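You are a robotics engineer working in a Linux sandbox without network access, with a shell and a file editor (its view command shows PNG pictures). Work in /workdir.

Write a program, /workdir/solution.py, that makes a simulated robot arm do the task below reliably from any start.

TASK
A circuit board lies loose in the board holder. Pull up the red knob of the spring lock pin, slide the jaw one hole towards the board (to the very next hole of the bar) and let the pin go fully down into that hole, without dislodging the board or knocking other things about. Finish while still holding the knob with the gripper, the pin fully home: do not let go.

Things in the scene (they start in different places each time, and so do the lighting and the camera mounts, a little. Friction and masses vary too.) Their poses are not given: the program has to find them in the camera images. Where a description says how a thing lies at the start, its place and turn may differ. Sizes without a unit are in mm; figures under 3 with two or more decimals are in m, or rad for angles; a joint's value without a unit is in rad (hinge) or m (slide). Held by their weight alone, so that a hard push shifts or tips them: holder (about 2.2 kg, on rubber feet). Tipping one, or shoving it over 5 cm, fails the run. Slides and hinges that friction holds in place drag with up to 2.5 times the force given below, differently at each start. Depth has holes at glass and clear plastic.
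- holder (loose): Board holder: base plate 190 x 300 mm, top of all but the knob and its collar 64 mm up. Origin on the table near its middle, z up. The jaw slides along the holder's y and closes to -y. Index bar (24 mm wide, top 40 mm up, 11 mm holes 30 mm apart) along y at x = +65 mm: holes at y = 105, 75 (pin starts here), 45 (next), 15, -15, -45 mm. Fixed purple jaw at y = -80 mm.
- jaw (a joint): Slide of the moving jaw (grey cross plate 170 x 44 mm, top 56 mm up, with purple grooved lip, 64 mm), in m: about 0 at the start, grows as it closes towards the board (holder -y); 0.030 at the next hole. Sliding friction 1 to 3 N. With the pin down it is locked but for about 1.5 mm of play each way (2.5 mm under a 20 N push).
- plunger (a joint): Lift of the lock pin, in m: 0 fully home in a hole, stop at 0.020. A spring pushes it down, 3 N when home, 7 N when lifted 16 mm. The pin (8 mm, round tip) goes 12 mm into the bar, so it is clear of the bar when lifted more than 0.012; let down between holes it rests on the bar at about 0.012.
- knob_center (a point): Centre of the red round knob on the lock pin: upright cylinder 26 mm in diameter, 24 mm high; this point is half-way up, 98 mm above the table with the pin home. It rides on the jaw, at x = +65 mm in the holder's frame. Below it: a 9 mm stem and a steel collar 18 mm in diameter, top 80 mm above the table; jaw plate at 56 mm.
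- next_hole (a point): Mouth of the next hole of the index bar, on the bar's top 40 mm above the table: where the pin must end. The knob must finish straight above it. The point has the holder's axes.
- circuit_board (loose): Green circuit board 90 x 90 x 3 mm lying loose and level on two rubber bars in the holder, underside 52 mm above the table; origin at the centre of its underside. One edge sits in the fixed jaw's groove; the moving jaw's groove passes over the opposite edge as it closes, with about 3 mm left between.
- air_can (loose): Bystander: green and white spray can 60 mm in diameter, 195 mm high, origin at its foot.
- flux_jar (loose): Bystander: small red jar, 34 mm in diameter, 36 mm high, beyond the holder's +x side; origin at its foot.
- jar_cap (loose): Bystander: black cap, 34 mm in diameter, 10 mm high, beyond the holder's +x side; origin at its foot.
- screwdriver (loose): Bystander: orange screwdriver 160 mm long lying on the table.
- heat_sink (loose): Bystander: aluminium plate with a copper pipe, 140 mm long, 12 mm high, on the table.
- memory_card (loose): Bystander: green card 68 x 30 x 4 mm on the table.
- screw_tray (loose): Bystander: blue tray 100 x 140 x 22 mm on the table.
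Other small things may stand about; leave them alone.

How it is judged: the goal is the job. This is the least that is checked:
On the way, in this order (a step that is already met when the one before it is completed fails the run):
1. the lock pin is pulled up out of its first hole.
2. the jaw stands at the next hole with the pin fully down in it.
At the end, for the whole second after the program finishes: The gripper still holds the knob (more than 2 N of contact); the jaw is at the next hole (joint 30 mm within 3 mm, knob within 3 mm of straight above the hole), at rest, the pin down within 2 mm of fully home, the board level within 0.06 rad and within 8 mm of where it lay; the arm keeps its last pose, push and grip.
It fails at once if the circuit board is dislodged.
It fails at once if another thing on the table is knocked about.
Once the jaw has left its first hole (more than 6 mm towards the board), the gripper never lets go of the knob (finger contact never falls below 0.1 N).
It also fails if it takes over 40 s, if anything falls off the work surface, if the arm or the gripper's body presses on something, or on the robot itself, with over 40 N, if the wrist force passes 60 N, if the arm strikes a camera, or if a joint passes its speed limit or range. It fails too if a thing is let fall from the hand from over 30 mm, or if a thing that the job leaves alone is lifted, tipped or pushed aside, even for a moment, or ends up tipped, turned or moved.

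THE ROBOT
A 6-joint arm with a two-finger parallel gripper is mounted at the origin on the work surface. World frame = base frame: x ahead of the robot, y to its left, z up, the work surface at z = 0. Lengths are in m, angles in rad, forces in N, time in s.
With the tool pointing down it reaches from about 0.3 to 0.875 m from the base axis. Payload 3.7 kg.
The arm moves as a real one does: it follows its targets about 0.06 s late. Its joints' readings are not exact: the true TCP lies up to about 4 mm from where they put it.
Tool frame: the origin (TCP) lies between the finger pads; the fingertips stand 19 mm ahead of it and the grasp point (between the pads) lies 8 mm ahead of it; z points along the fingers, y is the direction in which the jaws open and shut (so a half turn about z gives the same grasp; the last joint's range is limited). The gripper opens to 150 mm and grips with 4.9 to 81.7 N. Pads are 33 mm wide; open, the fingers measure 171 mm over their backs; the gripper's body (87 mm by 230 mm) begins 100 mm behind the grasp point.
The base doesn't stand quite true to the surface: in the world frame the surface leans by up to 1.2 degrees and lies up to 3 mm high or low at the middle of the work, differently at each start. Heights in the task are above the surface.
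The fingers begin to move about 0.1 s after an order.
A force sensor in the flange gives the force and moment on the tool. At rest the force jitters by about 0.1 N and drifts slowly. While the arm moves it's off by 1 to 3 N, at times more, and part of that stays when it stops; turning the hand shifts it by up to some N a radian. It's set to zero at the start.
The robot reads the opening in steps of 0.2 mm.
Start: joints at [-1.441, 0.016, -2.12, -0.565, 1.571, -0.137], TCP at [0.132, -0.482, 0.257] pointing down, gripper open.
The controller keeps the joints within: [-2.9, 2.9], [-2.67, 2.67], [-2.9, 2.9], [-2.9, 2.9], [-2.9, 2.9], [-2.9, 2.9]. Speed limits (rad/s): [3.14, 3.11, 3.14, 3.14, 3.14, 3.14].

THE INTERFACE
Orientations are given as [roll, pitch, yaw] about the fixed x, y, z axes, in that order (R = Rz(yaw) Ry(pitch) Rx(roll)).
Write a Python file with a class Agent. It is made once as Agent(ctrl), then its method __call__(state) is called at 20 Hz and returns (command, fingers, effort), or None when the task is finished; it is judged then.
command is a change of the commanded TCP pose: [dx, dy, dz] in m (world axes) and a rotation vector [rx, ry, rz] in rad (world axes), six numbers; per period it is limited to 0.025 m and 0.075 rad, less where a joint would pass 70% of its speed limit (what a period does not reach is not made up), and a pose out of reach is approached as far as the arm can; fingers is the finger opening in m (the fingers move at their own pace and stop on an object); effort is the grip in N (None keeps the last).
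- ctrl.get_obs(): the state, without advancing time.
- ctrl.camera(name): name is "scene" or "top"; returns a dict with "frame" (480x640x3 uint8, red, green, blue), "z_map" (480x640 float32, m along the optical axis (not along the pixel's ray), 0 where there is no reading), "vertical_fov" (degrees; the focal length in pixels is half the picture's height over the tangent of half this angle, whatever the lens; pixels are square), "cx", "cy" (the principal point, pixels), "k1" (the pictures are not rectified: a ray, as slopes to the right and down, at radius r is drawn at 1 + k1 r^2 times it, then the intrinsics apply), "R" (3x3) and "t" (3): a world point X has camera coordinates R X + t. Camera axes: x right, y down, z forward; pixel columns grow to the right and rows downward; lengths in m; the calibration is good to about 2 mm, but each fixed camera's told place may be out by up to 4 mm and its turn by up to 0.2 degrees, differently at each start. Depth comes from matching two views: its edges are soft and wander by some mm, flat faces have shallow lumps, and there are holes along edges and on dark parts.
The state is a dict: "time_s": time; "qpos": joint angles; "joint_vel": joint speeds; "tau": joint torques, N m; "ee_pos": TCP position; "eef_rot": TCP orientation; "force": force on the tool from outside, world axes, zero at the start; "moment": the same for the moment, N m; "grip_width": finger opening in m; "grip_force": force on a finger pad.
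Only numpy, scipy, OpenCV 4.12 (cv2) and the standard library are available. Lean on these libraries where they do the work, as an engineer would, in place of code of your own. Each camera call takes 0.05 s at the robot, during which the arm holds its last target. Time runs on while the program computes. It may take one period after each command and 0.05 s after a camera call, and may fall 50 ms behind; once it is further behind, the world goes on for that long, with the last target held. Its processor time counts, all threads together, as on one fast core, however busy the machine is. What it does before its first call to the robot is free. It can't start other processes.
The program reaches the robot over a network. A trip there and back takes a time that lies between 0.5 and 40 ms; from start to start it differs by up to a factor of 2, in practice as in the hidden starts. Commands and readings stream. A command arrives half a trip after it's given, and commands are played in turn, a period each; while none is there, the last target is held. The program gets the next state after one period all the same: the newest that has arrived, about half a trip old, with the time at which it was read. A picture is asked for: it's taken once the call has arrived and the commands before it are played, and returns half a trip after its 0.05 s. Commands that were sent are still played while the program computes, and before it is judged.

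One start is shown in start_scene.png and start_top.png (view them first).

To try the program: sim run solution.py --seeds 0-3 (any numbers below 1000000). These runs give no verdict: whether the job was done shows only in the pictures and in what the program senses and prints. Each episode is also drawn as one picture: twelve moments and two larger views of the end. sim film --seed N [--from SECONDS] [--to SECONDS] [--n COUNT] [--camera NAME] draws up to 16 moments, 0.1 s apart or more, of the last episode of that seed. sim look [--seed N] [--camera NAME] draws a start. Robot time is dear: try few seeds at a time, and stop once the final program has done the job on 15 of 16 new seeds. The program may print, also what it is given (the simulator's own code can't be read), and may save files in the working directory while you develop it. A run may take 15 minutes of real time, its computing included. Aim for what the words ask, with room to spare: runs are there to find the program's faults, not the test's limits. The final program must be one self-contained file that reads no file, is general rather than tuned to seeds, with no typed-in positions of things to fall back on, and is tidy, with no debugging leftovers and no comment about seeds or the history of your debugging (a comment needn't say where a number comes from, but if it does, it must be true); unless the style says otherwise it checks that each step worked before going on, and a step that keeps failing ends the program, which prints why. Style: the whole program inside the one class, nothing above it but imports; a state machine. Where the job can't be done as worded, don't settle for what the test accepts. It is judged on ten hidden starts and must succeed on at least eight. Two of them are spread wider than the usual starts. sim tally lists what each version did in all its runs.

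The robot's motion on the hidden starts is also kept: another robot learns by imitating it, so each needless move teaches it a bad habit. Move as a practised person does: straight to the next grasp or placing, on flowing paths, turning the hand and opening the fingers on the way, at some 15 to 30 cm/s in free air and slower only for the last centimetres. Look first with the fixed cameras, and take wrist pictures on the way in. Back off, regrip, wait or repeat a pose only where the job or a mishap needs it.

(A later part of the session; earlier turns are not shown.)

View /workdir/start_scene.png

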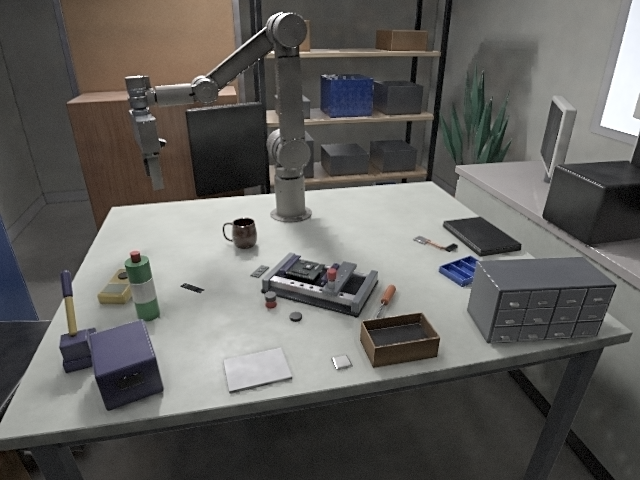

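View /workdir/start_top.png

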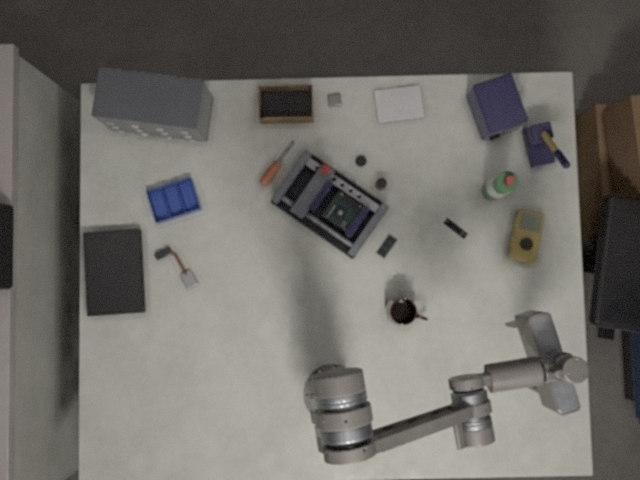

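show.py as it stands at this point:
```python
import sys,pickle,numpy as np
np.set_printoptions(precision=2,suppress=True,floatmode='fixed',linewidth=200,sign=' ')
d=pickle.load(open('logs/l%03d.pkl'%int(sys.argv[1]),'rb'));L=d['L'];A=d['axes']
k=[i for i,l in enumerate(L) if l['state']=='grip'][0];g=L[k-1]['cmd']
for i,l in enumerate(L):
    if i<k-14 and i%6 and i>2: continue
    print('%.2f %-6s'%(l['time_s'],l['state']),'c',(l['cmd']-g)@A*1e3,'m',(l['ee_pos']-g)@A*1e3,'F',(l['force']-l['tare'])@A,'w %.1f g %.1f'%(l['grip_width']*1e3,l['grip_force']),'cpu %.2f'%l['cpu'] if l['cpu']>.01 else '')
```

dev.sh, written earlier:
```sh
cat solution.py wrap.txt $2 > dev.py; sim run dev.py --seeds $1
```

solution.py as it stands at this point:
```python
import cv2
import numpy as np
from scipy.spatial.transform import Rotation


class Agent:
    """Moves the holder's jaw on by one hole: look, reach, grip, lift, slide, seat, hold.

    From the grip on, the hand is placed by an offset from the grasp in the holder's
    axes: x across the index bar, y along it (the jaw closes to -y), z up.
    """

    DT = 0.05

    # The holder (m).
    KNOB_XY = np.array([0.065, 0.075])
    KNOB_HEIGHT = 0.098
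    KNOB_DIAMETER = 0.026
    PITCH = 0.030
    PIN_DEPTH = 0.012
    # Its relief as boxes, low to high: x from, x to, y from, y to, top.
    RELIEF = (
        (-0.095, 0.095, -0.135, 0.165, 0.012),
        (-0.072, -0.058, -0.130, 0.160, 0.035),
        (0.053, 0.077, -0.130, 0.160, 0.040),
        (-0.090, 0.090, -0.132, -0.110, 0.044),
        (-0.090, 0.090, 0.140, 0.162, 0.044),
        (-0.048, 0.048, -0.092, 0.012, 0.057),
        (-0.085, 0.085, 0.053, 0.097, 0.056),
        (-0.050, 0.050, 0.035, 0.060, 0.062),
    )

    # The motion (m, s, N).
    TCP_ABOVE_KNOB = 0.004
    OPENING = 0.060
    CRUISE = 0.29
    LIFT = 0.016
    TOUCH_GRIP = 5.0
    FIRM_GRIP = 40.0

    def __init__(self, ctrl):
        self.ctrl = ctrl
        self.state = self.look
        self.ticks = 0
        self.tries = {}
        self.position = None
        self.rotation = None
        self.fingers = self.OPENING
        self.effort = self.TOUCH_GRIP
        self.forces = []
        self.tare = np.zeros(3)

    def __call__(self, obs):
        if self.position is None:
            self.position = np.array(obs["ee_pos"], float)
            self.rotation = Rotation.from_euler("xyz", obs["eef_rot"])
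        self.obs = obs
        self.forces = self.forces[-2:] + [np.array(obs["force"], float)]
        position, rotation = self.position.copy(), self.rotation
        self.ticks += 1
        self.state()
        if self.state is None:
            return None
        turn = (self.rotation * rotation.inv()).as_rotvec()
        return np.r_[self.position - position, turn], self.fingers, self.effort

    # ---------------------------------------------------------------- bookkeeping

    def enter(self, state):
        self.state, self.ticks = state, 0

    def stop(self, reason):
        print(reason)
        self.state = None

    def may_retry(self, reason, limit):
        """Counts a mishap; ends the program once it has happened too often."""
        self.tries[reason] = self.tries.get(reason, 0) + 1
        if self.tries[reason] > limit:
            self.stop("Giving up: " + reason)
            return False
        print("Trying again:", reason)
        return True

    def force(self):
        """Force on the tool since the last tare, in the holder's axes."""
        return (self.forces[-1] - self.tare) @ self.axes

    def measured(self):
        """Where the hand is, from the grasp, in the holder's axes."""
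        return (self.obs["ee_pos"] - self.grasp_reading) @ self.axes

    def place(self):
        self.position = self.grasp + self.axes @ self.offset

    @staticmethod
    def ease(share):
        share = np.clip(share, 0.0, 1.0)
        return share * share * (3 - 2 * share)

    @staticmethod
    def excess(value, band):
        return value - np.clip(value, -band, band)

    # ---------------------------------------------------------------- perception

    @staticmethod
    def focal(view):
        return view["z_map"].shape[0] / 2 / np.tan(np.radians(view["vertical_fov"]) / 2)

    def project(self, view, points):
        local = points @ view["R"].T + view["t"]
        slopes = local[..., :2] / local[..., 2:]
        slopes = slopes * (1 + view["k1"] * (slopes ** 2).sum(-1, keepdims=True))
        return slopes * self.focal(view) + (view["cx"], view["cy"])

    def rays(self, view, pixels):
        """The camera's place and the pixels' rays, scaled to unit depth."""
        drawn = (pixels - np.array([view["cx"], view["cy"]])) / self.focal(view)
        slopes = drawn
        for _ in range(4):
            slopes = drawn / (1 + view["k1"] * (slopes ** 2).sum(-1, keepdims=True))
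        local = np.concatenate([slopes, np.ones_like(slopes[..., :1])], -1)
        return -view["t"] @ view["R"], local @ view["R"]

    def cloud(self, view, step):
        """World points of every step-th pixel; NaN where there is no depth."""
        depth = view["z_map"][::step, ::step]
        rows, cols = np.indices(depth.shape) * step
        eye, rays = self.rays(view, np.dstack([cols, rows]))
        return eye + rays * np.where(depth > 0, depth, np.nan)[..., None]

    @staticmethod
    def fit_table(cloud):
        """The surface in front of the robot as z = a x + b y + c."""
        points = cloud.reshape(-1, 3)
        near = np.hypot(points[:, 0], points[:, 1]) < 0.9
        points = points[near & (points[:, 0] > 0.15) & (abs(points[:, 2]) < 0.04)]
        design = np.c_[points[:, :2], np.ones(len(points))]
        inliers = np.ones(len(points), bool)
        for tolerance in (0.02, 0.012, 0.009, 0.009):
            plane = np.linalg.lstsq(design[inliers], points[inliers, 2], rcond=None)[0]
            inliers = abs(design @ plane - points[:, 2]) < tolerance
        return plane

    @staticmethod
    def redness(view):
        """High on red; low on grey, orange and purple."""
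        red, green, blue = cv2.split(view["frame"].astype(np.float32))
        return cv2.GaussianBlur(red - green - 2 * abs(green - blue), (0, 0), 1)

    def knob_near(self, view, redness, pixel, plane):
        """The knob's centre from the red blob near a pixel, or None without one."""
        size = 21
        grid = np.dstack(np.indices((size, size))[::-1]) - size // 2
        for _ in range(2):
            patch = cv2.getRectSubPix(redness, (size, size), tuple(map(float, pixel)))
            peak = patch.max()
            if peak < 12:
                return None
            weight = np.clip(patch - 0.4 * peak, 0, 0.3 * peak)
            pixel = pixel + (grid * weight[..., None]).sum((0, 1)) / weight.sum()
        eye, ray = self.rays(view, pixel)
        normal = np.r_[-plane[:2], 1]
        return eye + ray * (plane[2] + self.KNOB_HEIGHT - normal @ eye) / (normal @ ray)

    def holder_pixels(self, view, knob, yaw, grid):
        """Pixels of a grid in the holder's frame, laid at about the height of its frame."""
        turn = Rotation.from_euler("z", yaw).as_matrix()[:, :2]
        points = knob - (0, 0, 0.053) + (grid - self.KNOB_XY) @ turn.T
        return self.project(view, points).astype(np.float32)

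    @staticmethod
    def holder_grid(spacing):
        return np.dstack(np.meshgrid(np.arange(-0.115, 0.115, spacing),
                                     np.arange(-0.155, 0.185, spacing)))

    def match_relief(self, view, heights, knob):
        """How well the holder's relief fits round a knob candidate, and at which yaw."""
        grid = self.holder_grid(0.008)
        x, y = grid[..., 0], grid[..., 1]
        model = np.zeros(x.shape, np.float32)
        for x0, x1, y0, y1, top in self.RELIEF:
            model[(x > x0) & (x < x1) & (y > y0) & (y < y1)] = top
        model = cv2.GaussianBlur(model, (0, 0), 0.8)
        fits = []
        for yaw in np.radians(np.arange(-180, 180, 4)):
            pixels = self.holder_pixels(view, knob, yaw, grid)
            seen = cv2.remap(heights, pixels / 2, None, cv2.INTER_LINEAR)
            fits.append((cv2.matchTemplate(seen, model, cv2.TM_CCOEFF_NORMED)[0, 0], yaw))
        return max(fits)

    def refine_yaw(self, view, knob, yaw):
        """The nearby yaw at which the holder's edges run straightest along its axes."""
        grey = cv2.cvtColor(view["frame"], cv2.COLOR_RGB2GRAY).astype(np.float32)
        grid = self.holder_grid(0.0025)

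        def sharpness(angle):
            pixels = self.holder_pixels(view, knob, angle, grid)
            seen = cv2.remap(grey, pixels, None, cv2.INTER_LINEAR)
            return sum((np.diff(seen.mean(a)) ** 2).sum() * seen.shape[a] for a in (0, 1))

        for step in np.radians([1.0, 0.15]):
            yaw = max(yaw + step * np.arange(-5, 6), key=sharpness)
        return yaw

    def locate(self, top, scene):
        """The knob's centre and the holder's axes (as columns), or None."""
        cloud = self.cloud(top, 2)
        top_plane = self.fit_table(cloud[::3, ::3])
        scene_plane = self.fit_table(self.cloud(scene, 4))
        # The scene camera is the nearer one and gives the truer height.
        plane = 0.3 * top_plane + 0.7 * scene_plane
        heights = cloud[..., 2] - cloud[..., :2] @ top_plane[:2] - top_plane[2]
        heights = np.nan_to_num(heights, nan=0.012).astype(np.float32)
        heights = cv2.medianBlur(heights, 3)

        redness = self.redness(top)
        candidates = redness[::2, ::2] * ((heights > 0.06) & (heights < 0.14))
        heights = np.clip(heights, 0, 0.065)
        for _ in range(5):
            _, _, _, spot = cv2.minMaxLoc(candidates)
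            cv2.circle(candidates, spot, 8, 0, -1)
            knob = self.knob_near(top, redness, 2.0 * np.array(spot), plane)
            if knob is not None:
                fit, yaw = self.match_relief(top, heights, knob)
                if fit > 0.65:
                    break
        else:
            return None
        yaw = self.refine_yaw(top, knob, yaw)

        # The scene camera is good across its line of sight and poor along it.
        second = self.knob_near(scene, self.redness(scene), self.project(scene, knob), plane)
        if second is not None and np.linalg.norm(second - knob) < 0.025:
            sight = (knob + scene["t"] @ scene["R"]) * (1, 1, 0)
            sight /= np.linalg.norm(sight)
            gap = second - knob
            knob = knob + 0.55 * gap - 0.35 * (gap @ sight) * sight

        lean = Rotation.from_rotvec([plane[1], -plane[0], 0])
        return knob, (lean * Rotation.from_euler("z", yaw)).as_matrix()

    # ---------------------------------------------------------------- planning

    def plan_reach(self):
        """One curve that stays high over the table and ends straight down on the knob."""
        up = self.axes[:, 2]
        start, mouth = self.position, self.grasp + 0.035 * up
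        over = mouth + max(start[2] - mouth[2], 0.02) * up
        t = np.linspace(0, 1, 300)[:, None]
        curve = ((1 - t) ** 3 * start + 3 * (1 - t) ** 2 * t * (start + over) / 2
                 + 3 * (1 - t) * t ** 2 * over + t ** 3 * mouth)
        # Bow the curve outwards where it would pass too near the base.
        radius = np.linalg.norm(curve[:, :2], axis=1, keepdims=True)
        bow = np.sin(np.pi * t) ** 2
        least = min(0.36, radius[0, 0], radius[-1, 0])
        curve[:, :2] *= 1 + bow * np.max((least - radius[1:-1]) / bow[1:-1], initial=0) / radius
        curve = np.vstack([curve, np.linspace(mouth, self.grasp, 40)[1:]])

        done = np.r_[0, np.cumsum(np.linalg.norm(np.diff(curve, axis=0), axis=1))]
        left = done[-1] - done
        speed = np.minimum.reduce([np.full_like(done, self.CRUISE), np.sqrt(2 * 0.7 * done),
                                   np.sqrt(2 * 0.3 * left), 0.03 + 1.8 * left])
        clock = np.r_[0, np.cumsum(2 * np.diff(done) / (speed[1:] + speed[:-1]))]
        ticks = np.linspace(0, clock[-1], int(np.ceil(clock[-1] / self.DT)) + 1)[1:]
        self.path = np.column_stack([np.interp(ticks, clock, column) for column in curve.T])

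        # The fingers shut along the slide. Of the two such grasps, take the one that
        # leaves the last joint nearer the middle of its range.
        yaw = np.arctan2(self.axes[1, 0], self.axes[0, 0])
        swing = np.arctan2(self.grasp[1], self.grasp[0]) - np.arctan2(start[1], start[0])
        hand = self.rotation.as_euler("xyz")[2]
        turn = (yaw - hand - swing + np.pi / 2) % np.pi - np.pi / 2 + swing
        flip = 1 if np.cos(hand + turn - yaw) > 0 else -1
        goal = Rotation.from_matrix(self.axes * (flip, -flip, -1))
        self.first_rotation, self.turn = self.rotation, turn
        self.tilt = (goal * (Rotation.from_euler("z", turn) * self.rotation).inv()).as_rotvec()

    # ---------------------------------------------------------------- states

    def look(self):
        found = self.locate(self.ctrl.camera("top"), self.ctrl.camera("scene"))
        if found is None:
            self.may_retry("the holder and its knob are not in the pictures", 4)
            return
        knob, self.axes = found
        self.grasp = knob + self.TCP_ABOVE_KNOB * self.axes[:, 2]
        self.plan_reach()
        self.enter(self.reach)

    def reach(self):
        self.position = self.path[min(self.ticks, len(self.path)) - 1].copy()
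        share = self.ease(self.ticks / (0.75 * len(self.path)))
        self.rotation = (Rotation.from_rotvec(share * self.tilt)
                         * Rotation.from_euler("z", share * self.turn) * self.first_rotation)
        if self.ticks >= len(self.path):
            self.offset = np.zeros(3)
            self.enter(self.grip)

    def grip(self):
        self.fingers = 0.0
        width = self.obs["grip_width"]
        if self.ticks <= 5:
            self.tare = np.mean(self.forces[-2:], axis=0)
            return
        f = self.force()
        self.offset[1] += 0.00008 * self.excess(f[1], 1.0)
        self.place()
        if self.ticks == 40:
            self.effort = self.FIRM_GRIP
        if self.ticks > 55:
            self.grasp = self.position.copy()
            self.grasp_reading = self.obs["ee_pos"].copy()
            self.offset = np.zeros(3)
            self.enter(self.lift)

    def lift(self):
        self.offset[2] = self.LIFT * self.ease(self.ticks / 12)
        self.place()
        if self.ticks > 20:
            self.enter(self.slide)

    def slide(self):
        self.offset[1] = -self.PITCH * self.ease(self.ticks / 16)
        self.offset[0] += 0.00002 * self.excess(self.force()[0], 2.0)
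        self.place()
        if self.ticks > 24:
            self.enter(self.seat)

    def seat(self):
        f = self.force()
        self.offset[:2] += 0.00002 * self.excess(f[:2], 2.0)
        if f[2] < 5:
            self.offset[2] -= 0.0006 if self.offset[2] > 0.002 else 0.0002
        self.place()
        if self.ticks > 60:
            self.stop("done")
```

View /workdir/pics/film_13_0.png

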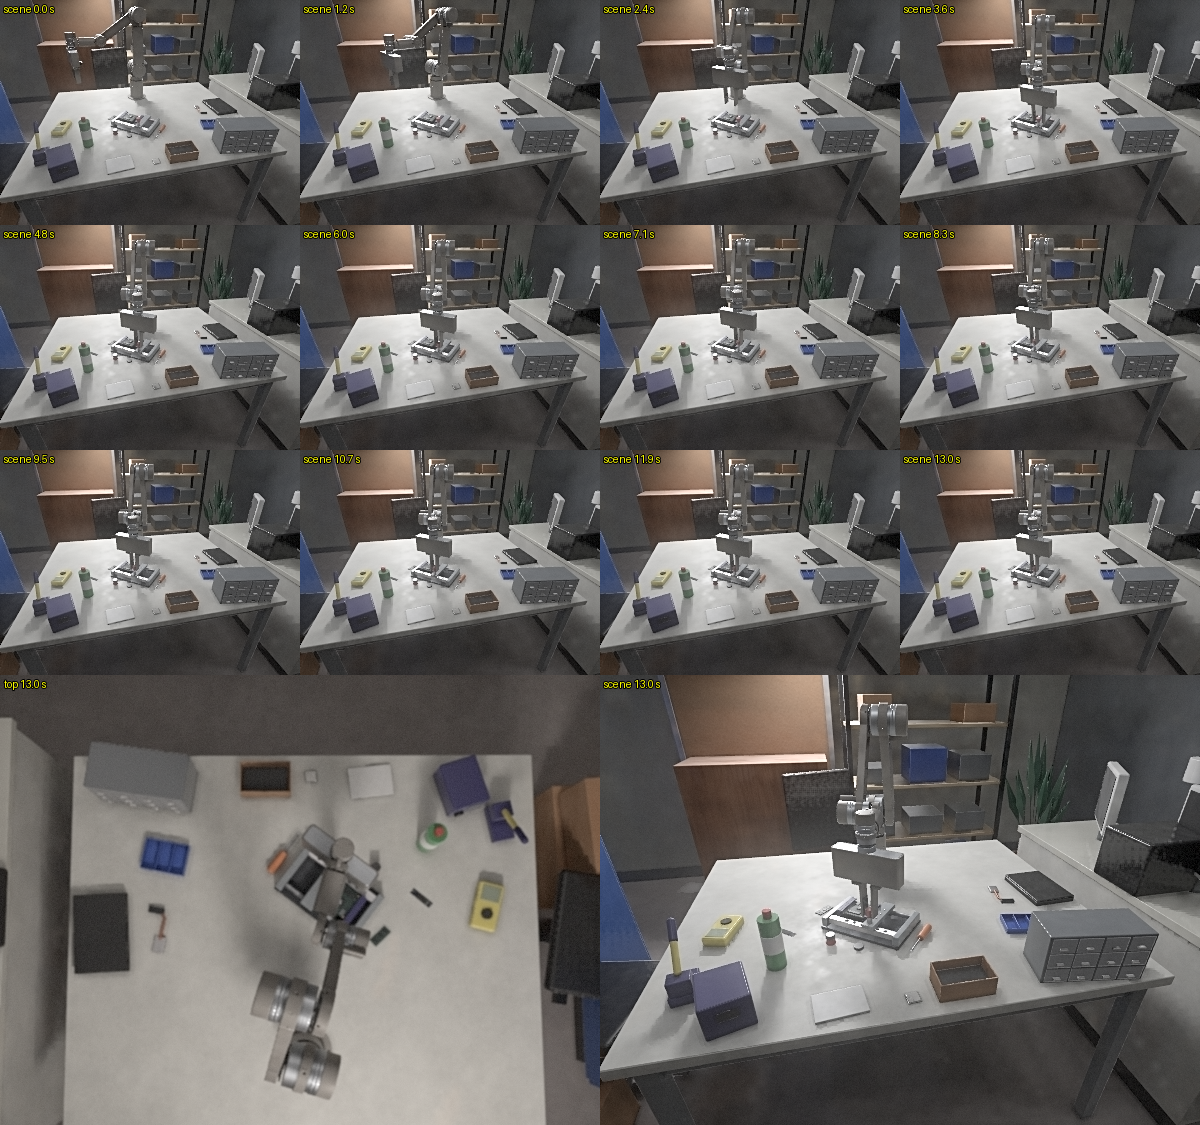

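```bash
cd /workdir; cat > ed.py <<'E'
s=open('solution.py').read()
s=s[:s.index("    # ---------------------------------------------------------------- states")]
s=s.replace('''    """Moves the holder's jaw on by one hole: look, reach, grip, lift, slide, seat, hold.

''','''    """Moves the holder's jaw on by one hole.

    States: look, reach, grip, squeeze, lift, slide, seat, hold; after a mishap, withdraw.
''')
s=s.replace("    KNOB_DIAMETER = 0.026\n","    KNOB_DIAMETER = 0.026\n    PLAY = 0.0015\n")
s=s.replace('''    OPENING = 0.060
''','''    OPENING = 0.070
''').replace('''    FIRM_GRIP = 40.0
''','''    FIRM_GRIP = 40.0
    SEAT_PUSH = 3.5
    GIVE = 1.5e-5  # how far the hand yields per period and newton
    # Where along the bar to look for the hole if the pin lands on the bar.
    SEARCH = (0.003, -0.003, 0.006)
''').replace("    LIFT = 0.016\n","    LIFT = 0.0155\n")
s=s.replace('''        self.state()
''','''        if obs["time_s"] > 36:
            self.stop("Giving up: out of time")
        elif self.state in (self.lift, self.slide, self.seat, self.hold) and not self.holding():
            self.stop("Giving up: the knob has slipped from the fingers")
        else:
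            self.state()
''')
s=s.replace('''        self.state, self.ticks = state, 0
''','''        self.state, self.ticks, self.steady = state, 0, 0

    def lasted(self, condition, periods):
        """True once a state's condition has held for so many periods running."""
        self.steady = self.steady + 1 if condition else 0
        return self.steady >= periods
''').replace('''        self.state = self.look
        self.ticks = 0
''','''        self.enter(self.look)
''').replace("self.forces[-2:] + [","self.forces[-7:] + [")
s=s.replace('''        return (self.obs["ee_pos"] - self.grasp_reading) @ self.axes

    def place(self):
        self.position = self.grasp + self.axes @ self.offset
''','''        return (self.obs["ee_pos"] - self.grasp_reading) @ self.axes

    def holding(self):
        return (abs(self.obs["grip_width"] - self.KNOB_DIAMETER) < 0.003
                and self.obs["grip_force"] > 2)

    def place(self, *soft_axes):
        """Commands the offset, after yielding to any marked force along the soft axes."""
        force = self.force()
        for axis in soft_axes:
            self.offset[axis] += self.GIVE * (force[axis] - np.clip(force[axis], -2.5, 2.5))
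        self.position = self.grasp + self.axes @ self.offset

    def follow(self, index):
        """Commands one pose of the planned reach; the hand turns on the way."""
        self.index = index
        self.position = self.path[index].copy()
        share = self.ease(index / (0.75 * len(self.path)))
        self.rotation = (Rotation.from_rotvec(share * self.tilt)
                         * Rotation.from_euler("z", share * self.turn) * self.first_rotation)
''')
s=s.replace('''
    @staticmethod
    def excess(value, band):
        return value - np.clip(value, -band, band)
''','')
s+='''    # ---------------------------------------------------------------- states

    def look(self):
        found = self.locate(self.ctrl.camera("top"), self.ctrl.camera("scene"))
        if found is None:
            self.may_retry("the holder and its knob are not in the pictures", 4)
            return
        knob, self.axes = found
        self.grasp = knob + self.TCP_ABOVE_KNOB * self.axes[:, 2]
        self.plan_reach()
        self.enter(self.reach)

    def reach(self):
        if np.linalg.norm(self.forces[-1] - self.forces[0]) > 12:
            self.start_over("the hand met something on its way")
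            return
        self.follow(self.ticks - 1)
        if self.ticks == len(self.path):
            self.fingers, self.effort = 0.0, self.TOUCH_GRIP
            self.offset = np.zeros(3)
            self.grasp_reading = self.grasp
            self.enter(self.grip)

    def grip(self):
        """Shuts the fingers lightly; if one meets the knob first, centres the hand on it."""
        width = self.obs["grip_width"]
        spare = (width - self.KNOB_DIAMETER) / 2
        if width > self.OPENING - 0.010:
            self.tare = np.mean(self.forces[-2:], axis=0)
        push = self.force()[1]
        if spare > 0.0005 and abs(push) > 2.5:
            # That finger has also nudged the jaw through its play; aim to take that back.
            centre = self.measured()[1] + np.sign(push) * (spare + self.PLAY / 2)
            self.offset[1] += np.clip(centre - self.offset[1], -0.002, 0.002)
        self.place()
        if spare < 0.0005 and self.holding():
            self.effort = self.FIRM_GRIP
            self.enter(self.squeeze)
        elif spare < -0.003 or self.ticks > 50:
            self.start_over("the fingers did not shut on the knob")

    def squeeze(self):
        """Firms the grip and sheds side load, so that the pin runs free."""
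        self.place(0, 1)
        firm = self.holding() and self.obs["grip_force"] > 0.8 * self.FIRM_GRIP
        if firm and np.abs(self.force()[:2]).max() < 5:
            self.grasp, self.grasp_reading = self.position, np.array(self.obs["ee_pos"])
            self.offset = np.zeros(3)
            self.hole = -self.PITCH
            self.start_lift()
        elif self.ticks > 40:
            self.start_over("the grip did not settle")

    def start_lift(self):
        self.start = self.offset.copy()
        self.enter(self.lift)

    def lift(self):
        """Pulls the pin clear of the bar, but short of its stop: the holder would tip."""
        pull = -self.force()[2]
        goal = self.start[2] + (self.LIFT - self.start[2]) * self.ease(self.ticks / 11)
        if pull < 11:
            self.offset[2] = min(goal, self.offset[2] + 0.0025)
        self.place(0, 1)
        clear = self.ticks >= 11 and self.measured()[2] > self.PIN_DEPTH + 0.001
        if clear and pull > 2 and self.offset[2] >= goal:
            self.start = self.offset.copy()
            self.enter(self.slide)
        elif self.ticks > 50:
            self.stop("Giving up: the pin does not come up against its spring")

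    def slide(self):
        if abs(self.force()[1]) > 15:
            self.offset[1] = self.measured()[1]
            self.place()
            if self.may_retry("the jaw does not slide", 1):
                self.start_lift()
            return
        way = self.hole - self.start[1]
        periods = 6 + round(abs(way) / 0.003)
        self.offset[1] = self.start[1] + way * self.ease(self.ticks / periods)
        self.place(0)
        if self.ticks >= periods and abs(self.measured()[1] - self.hole) < 0.003:
            self.enter(self.seat)
        elif self.ticks > periods + 20:
            self.stop("Giving up: the jaw does not get to the next hole")

    def seat(self):
        """Lets the pin down, yielding sideways so that its round tip finds the hole."""
        push, height = self.force()[2], self.measured()[2]
        step = 2 * self.GIVE * (self.SEAT_PUSH - push)
        if push < -1.0:
            # The spring still hangs on the fingers: the pin is running free.
            step = max(step, min(0.0003 * self.ticks, 0.0010, 0.4 * (self.offset[2] + 0.0005)))
        self.offset[2] -= step
        self.place(0, 1)
        pressing = push > self.SEAT_PUSH - 2
        if pressing and height < 0.002:
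            self.enter(self.hold)
        elif self.lasted(pressing, 12) or self.ticks > 80:
            reason = "the pin does not go down into the hole"
            if self.may_retry(reason, len(self.SEARCH)):
                self.hole = -self.PITCH + self.SEARCH[self.tries[reason] - 1]
                self.start_lift()

    def hold(self):
        """Comes to rest with a light push on the pin and checks the result."""
        push = self.force()[2]
        self.offset[2] -= self.GIVE * (self.SEAT_PUSH - push)
        self.place(0, 1)
        _, along, height = self.measured()
        home = push > 1 and height < 0.002 and abs(along + self.PITCH) < 0.008
        if self.lasted(home, 4):
            self.stop(f"Done: jaw moved {-along * 1e3:.1f} mm, pin home "
                      f"({height * 1e3:+.1f} mm), knob held with {self.obs['grip_force']:.0f} N")
        elif self.ticks > 40:
            self.stop("Giving up: the pin does not rest at home in the next hole")

    def start_over(self, reason):
        if self.may_retry(reason, 2):
            self.fingers = self.OPENING
            self.enter(self.withdraw)

    def withdraw(self):
        """Opens, then backs out the way the hand came, to clear the cameras' view."""
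        if self.obs["grip_width"] < self.OPENING - 0.010:
            return
        if self.index > 0:
            self.follow(self.index - 1)
        elif self.lasted(True, 4):
            self.enter(self.look)
'''
open('solution.py','w').write(s)
E
python3 ed.py
cat > inj.txt <<'E'
_B=Agent
class Agent(_B):
    def locate(s,a,b):
        k,A=super().locate(a,b)
        E={1:(0,.008,0),2:(0,-.008,0)}
        return k+A@np.array(E.get(s._k,(0,0,0))),A
E
sh dev.sh 1-2 inj.txt; python3 show.py 1 | tail -n +22;python3 show.py 2 | tail -n +22
```

```text
seed 1: ran (9.28 s)
  peaks (forces smoothed over 0.04 s; joint_speed as a share of its limit): {'wrist_N': 9.1, 'joint_speed': 0.25}
  printed:
    Done: jaw moved 30.7 mm, pin home (+0.1 mm), knob held with 40 N
    log 1
seed 2: ran (8.36 s)
  peaks (forces smoothed over 0.04 s; joint_speed as a share of its limit): {'wrist_N': 10.91, 'joint_speed': 0.23}
  printed:
    Done: jaw moved 30.5 mm, pin home (-0.0 mm), knob held with 40 N
    log 1
seed 1 drawn, picture: /workdir/pics/film_15_1.png
seed 2 drawn, picture: /workdir/pics/film_15_2.png
2 run
3.80 reach  c [-0.00  0.00  7.05] m [-0.07  0.42 14.70] F [ 6.59  8.44  0.08] w 70.1 g 0.0 
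3.85 reach  c [ 0.00 -0.00  5.02] m [-0.05  0.31 11.99] F [ 6.49  8.70 -0.22] w 70.1 g 0.0 
3.90 reach  c [ 0.00 -0.00  3.17] m [-0.09  0.17  9.51] F [ 5.57  9.02  0.38] w 70.1 g 0.0 
3.95 reach  c [ 0.00 -0.00  1.52] m [-0.12  0.02  7.28] F [ 5.53  8.61 -0.50] w 70.1 g 0.0 
4.00 reach  c [ 0.00 -0.00  0.58] m [-0.14 -0.07  5.25] F [ 5.93  8.91 -0.12] w 70.1 g 0.0 
4.05 reach  c [ 0.00  0.00  0.00] m [-0.17 -0.18  3.43] F [ 6.19  9.08  0.19] w 70.1 g 0.0 
4.10 grip   c [ 0.00  0.00  0.00] m [-0.28 -0.23  1.85] F [-0.09 -0.09 -0.38] w 70.1 g 0.0 
4.15 grip   c [ 0.00  0.00  0.00] m [-0.41 -0.22  0.79] F [ 0.09 -0.29  0.30] w 70.1 g 0.0 
4.20 grip   c [ 0.00  0.00  0.00] m [-0.45 -0.27  0.34] F [-0.14  0.04 -0.05] w 69.2 g 0.0 
4.25 grip   c [ 0.00  0.00  0.00] m [-0.41 -0.31  0.37] F [ 0.06 -0.02  0.10] w 64.0 g 0.0 
4.30 grip   c [-0.00 -2.00 -0.00] m [-0.45 -0.67  0.46] F [ 2.07 -7.62 -2.74] w 56.4 g 2.9 
4.35 grip   c [-0.00 -4.00  0.00] m [-0.69 -1.51  0.59] F [ 0.52 -8.44 -2.91] w 48.4 g 4.3 
4.40 grip   c [ 0.00 -6.00  0.00] m [-0.99 -2.27  0.58] F [-0.61 -4.51 -3.09] w 39.5 g 2.4 
4.45 grip   c [ 0.00 -6.78 -0.00] m [-1.10 -3.73  0.66] F [-0.78 -4.66 -4.02] w 30.6 g 2.3 
4.50 grip   c [ 0.00 -6.78 -0.00] m [-1.01 -5.13  0.58] F [-3.32  2.42  1.40] w 25.8 g 5.0 
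4.55 squeeze c [-0.05 -6.77 -0.00] m [-0.93 -6.09  0.49] F [-5.80  3.09  4.80] w 25.2 g 40.1 
4.60 squeeze c [-0.10 -6.77  0.00] m [-0.94 -6.79  0.52] F [-5.60  2.84  3.05] w 25.2 g 40.0 
4.65 squeeze c [-0.15 -6.76  0.00] m [-0.95 -6.85  0.52] F [-5.97  3.20  3.36] w 25.2 g 40.0 
4.70 squeeze c [-0.20 -6.74  0.00] m [-0.94 -6.85  0.52] F [-6.09  3.51  3.17] w 25.2 g 40.0 
4.75 squeeze c [-0.25 -6.73  0.00] m [-0.95 -6.85  0.52] F [-5.56  3.59  3.23] w 25.2 g 40.0 
4.80 squeeze c [-0.29 -6.71  0.00] m [-0.95 -6.86  0.53] F [-5.47  3.56  3.26] w 25.2 g 40.0 
4.85 squeeze c [-0.34 -6.70 -0.00] m [-0.95 -6.84  0.51] F [-5.59  3.41  3.09] w 25.2 g 40.0 
4.90 squeeze c [-0.39 -6.68 -0.00] m [-0.93 -6.84  0.53] F [-5.92  3.50  3.42] w 25.2 g 40.0 
4.95 squeeze c [-0.44 -6.67 -0.00] m [-0.94 -6.85  0.52] F [-5.81  3.28  3.26] w 25.2 g 40.0 
5.00 squeeze c [-0.49 -6.66  0.00] m [-0.94 -6.86  0.52] F [-6.01  3.35  3.23] w 25.2 g 40.0 
5.05 squeeze c [-0.54 -6.64  0.00] m [-0.95 -6.85  0.51] F [-5.85  3.50  3.27] w 25.2 g 40.0 
5.10 squeeze c [-0.59 -6.63 -0.00] m [-0.94 -6.85  0.52] F [-5.37  3.55  2.97] w 25.2 g 40.0 
5.15 squeeze c [-0.63 -6.62  0.00] m [-0.95 -6.85  0.52] F [-5.14  3.14  3.84] w 25.2 g 40.0 
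5.20 squeeze c [-0.66 -6.61  0.00] m [-0.98 -6.85  0.51] F [-4.85  3.08  3.60] w 25.2 g 40.0 
5.25 lift   c [-0.70 -6.60  0.36] m [-0.95 -6.84  0.53] F [-4.90  2.95  3.70] w 25.2 g 40.0 
5.30 lift   c [-0.73 -6.60  1.35] m [-0.97 -6.84  0.51] F [-4.51  2.67  3.93] w 25.2 g 40.0 
5.35 lift   c [-0.76 -6.60  2.83] m [-0.98 -6.83  0.51] F [-4.44  2.74  3.54] w 25.2 g 40.0 
5.40 lift   c [-0.76 -6.60  4.66] m [-1.08 -6.79  0.65] F [ 0.98 -0.86 -3.60] w 25.2 g 40.0 
5.45 lift   c [-0.74 -6.60  6.70] m [-1.15 -6.76  1.42] F [ 3.69 -2.12 -4.42] w 25.2 g 40.0 
5.50 lift   c [-0.72 -6.60  8.80] m [-1.17 -6.76  2.93] F [ 3.75 -2.21 -4.80] w 25.2 g 40.0 
5.55 lift   c [-0.69 -6.60 10.84] m [-1.17 -6.75  4.99] F [ 4.14 -1.96 -5.14] w 25.2 g 40.0 
5.60 lift   c [-0.68 -6.60 12.67] m [-1.17 -6.73  7.29] F [ 3.47 -0.56 -6.24] w 25.2 g 40.0 
5.65 lift   c [-0.66 -6.60 14.15] m [-1.18 -6.74  9.62] F [ 3.49 -1.09 -7.14] w 25.2 g 40.0 
5.70 lift   c [-0.66 -6.60 15.14] m [-1.17 -6.74 11.83] F [ 2.87 -0.86 -7.18] w 25.2 g 40.0 
5.75 lift   c [-0.64 -6.60 15.50] m [-1.18 -6.72 13.67] F [ 3.54 -0.11 -7.33] w 25.2 g 40.0 
5.80 slide  c [-0.64 -6.93 15.50] m [-1.19 -6.72 15.09] F [ 2.70 -0.48 -7.55] w 25.2 g 40.0 
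5.85 slide  c [-0.64 -7.89 15.50] m [-1.16 -6.73 15.98] F [ 2.23  0.09 -7.72] w 25.2 g 40.0 
5.90 slide  c [-0.64 -9.37 15.50] m [-1.17 -6.75 16.20] F [ 2.09  0.55 -7.73] w 25.2 g 40.0 
5.95 slide  c [ -0.64 -11.29  15.50] m [-1.16 -6.82 16.19] F [ 2.14  4.22 -8.35] w 25.2 g 40.0 
6.00 slide  c [ -0.64 -13.56  15.50] m [-1.17 -7.43 16.21] F [ 1.18  4.52 -7.73] w 25.2 g 40.0 
6.05 slide  c [ -0.64 -16.09  15.50] m [-1.11 -8.95 16.28] F [ 1.60  3.93 -7.30] w 25.2 g 40.0 
6.10 slide  c [ -0.64 -18.80  15.50] m [ -1.07 -11.11  16.26] F [ 1.59  4.93 -7.58] w 25.2 g 40.0 
6.15 slide  c [ -0.64 -21.60  15.50] m [ -1.03 -13.76  16.23] F [ 1.73  4.71 -7.74] w 25.2 g 40.0 
6.20 slide  c [ -0.64 -24.40  15.50] m [ -0.97 -16.68  16.24] F [ 1.63  5.36 -7.28] w 25.2 g 40.0 
6.25 slide  c [ -0.64 -27.11  15.50] m [ -0.92 -19.69  16.22] F [ 2.22  5.03 -6.99] w 25.2 g 40.0 
6.30 slide  c [ -0.64 -29.65  15.50] m [ -0.86 -22.72  16.25] F [ 2.24  4.33 -8.05] w 25.2 g 40.0 
6.35 slide  c [ -0.64 -31.92  15.50] m [ -0.82 -25.66  16.26] F [ 1.84  4.32 -8.17] w 25.2 g 40.0 
6.40 slide  c [ -0.63 -33.84  15.50] m [ -0.77 -28.44  16.31] F [ 2.91  4.74 -7.04] w 25.2 g 40.0 
6.45 slide  c [ -0.62 -35.32  15.50] m [ -0.73 -31.00  16.34] F [ 3.36  3.84 -7.85] w 25.2 g 40.0 
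6.50 slide  c [ -0.61 -36.27  15.50] m [ -0.69 -33.22  16.37] F [ 3.39  3.25 -7.82] w 25.2 g 40.0 
6.55 slide  c [ -0.58 -36.61  15.50] m [ -0.67 -35.05  16.39] F [ 4.19  4.19 -7.35] w 25.2 g 40.0 
6.60 seat   c [ -0.56 -36.59  15.16] m [ -0.64 -36.41  16.42] F [ 4.20  3.68 -7.88] w 25.2 g 40.0 
6.65 seat   c [ -0.53 -36.58  14.56] m [ -0.62 -37.17  16.43] F [ 4.09  3.53 -7.47] w 25.2 g 40.0 
6.70 seat   c [ -0.51 -36.56  13.66] m [ -0.64 -37.36  16.32] F [ 4.31  3.26 -7.23] w 25.2 g 40.0 
6.75 seat   c [ -0.47 -36.56  12.66] m [ -0.68 -37.37  15.99] F [ 5.10  2.53 -7.06] w 25.2 g 40.0 
6.80 seat   c [ -0.47 -36.54  11.66] m [ -0.66 -37.47  15.41] F [ 2.57  3.94 -7.52] w 25.2 g 40.0 
6.85 seat   c [ -0.47 -36.52  10.66] m [ -0.65 -37.53  14.52] F [ 2.48  3.93 -6.91] w 25.2 g 40.0 
6.90 seat   c [ -0.46 -36.51   9.66] m [ -0.67 -37.55  13.43] F [ 2.73  3.28 -6.78] w 25.2 g 40.0 
6.95 seat   c [ -0.46 -36.49   8.66] m [ -0.67 -37.53  12.31] F [ 3.01  3.50 -6.03] w 25.2 g 40.0 
7.00 seat   c [ -0.44 -36.49   7.66] m [ -0.66 -37.55  11.28] F [ 3.30  2.84 -5.71] w 25.2 g 40.0 
7.05 seat   c [ -0.43 -36.49   6.66] m [ -0.66 -37.56  10.26] F [ 3.41  2.36 -6.00] w 25.2 g 40.0 
7.10 seat   c [ -0.42 -36.48   5.66] m [ -0.66 -37.56   9.27] F [ 2.84  2.98 -5.29] w 25.2 g 40.0 
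7.15 seat   c [ -0.42 -36.47   4.66] m [ -0.65 -37.56   8.29] F [ 3.11  3.35 -4.84] w 25.2 g 40.0 
7.20 seat   c [ -0.41 -36.46   3.66] m [ -0.66 -37.57   7.30] F [ 2.55  2.96 -4.99] w 25.2 g 40.0 
7.25 seat   c [ -0.41 -36.46   2.66] m [ -0.65 -37.56   6.31] F [ 2.14  2.12 -4.68] w 25.2 g 40.0 
7.30 seat   c [ -0.41 -36.46   1.66] m [ -0.65 -37.54   5.31] F [ 1.91  1.52 -4.72] w 25.2 g 40.0 
7.35 seat   c [ -0.41 -36.46   0.80] m [ -0.63 -37.56   4.35] F [ 1.52  1.41 -3.87] w 25.2 g 40.0 
7.40 seat   c [ -0.41 -36.46   0.28] m [ -0.62 -37.53   3.36] F [ 2.04  0.78 -3.68] w 25.2 g 40.0 
7.45 seat   c [ -0.41 -36.46  -0.03] m [ -0.63 -37.54   2.40] F [ 2.27  0.78 -3.37] w 25.2 g 40.0 
7.50 seat   c [ -0.41 -36.46  -0.23] m [ -0.63 -37.54   1.59] F [ 2.43  0.49 -3.08] w 25.2 g 40.0 
7.55 seat   c [ -0.41 -36.46  -0.44] m [ -0.62 -37.53   1.07] F [ 2.22 -0.02 -3.35] w 25.2 g 40.0 
7.60 seat   c [ -0.41 -36.46  -0.64] m [ -0.63 -37.55   0.80] F [ 2.43 -0.18 -3.17] w 25.2 g 40.0 
7.65 seat   c [ -0.41 -36.46  -0.76] m [ -0.57 -37.54   0.75] F [ 0.32  0.40 -0.46] w 25.2 g 40.0 
7.70 seat   c [ -0.41 -36.46  -0.83] m [ -0.55 -37.55   0.74] F [-0.35  0.36  0.89] w 25.2 g 40.0 
7.75 seat   c [ -0.41 -36.46  -0.85] m [ -0.54 -37.54   0.69] F [-1.50  0.47  2.81] w 25.2 g 40.0 
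7.80 hold   c [ -0.41 -36.46  -0.84] m [ -0.52 -37.54   0.67] F [-2.21  0.94  4.34] w 25.2 g 40.0 
7.85 hold   c [ -0.42 -36.46  -0.82] m [ -0.51 -37.54   0.65] F [-2.55  1.03  4.88] w 25.2 g 40.0 
7.90 hold   c [ -0.42 -36.46  -0.80] m [ -0.51 -37.54   0.65] F [-2.71  0.71  5.24] w 25.2 g 40.0 
7.95 hold   c [ -0.42 -36.46  -0.77] m [ -0.50 -37.54   0.64] F [-2.78  0.48  5.48] w 25.2 g 40.0 
Traceback (most recent call last):
  File "/workdir/show.py", line 3, in <module>
    d=pickle.load(open('logs/l%03d.pkl'%int(sys.argv[1]),'rb'));L=d['L'];A=d['axes']
                  ~~~~^^^^^^^^^^^^^^^^^^^^^^^^^^^^^^^^^^^^^^^^
FileNotFoundError: [Errno 2] No such file or directory: 'logs/l002.pkl'
```

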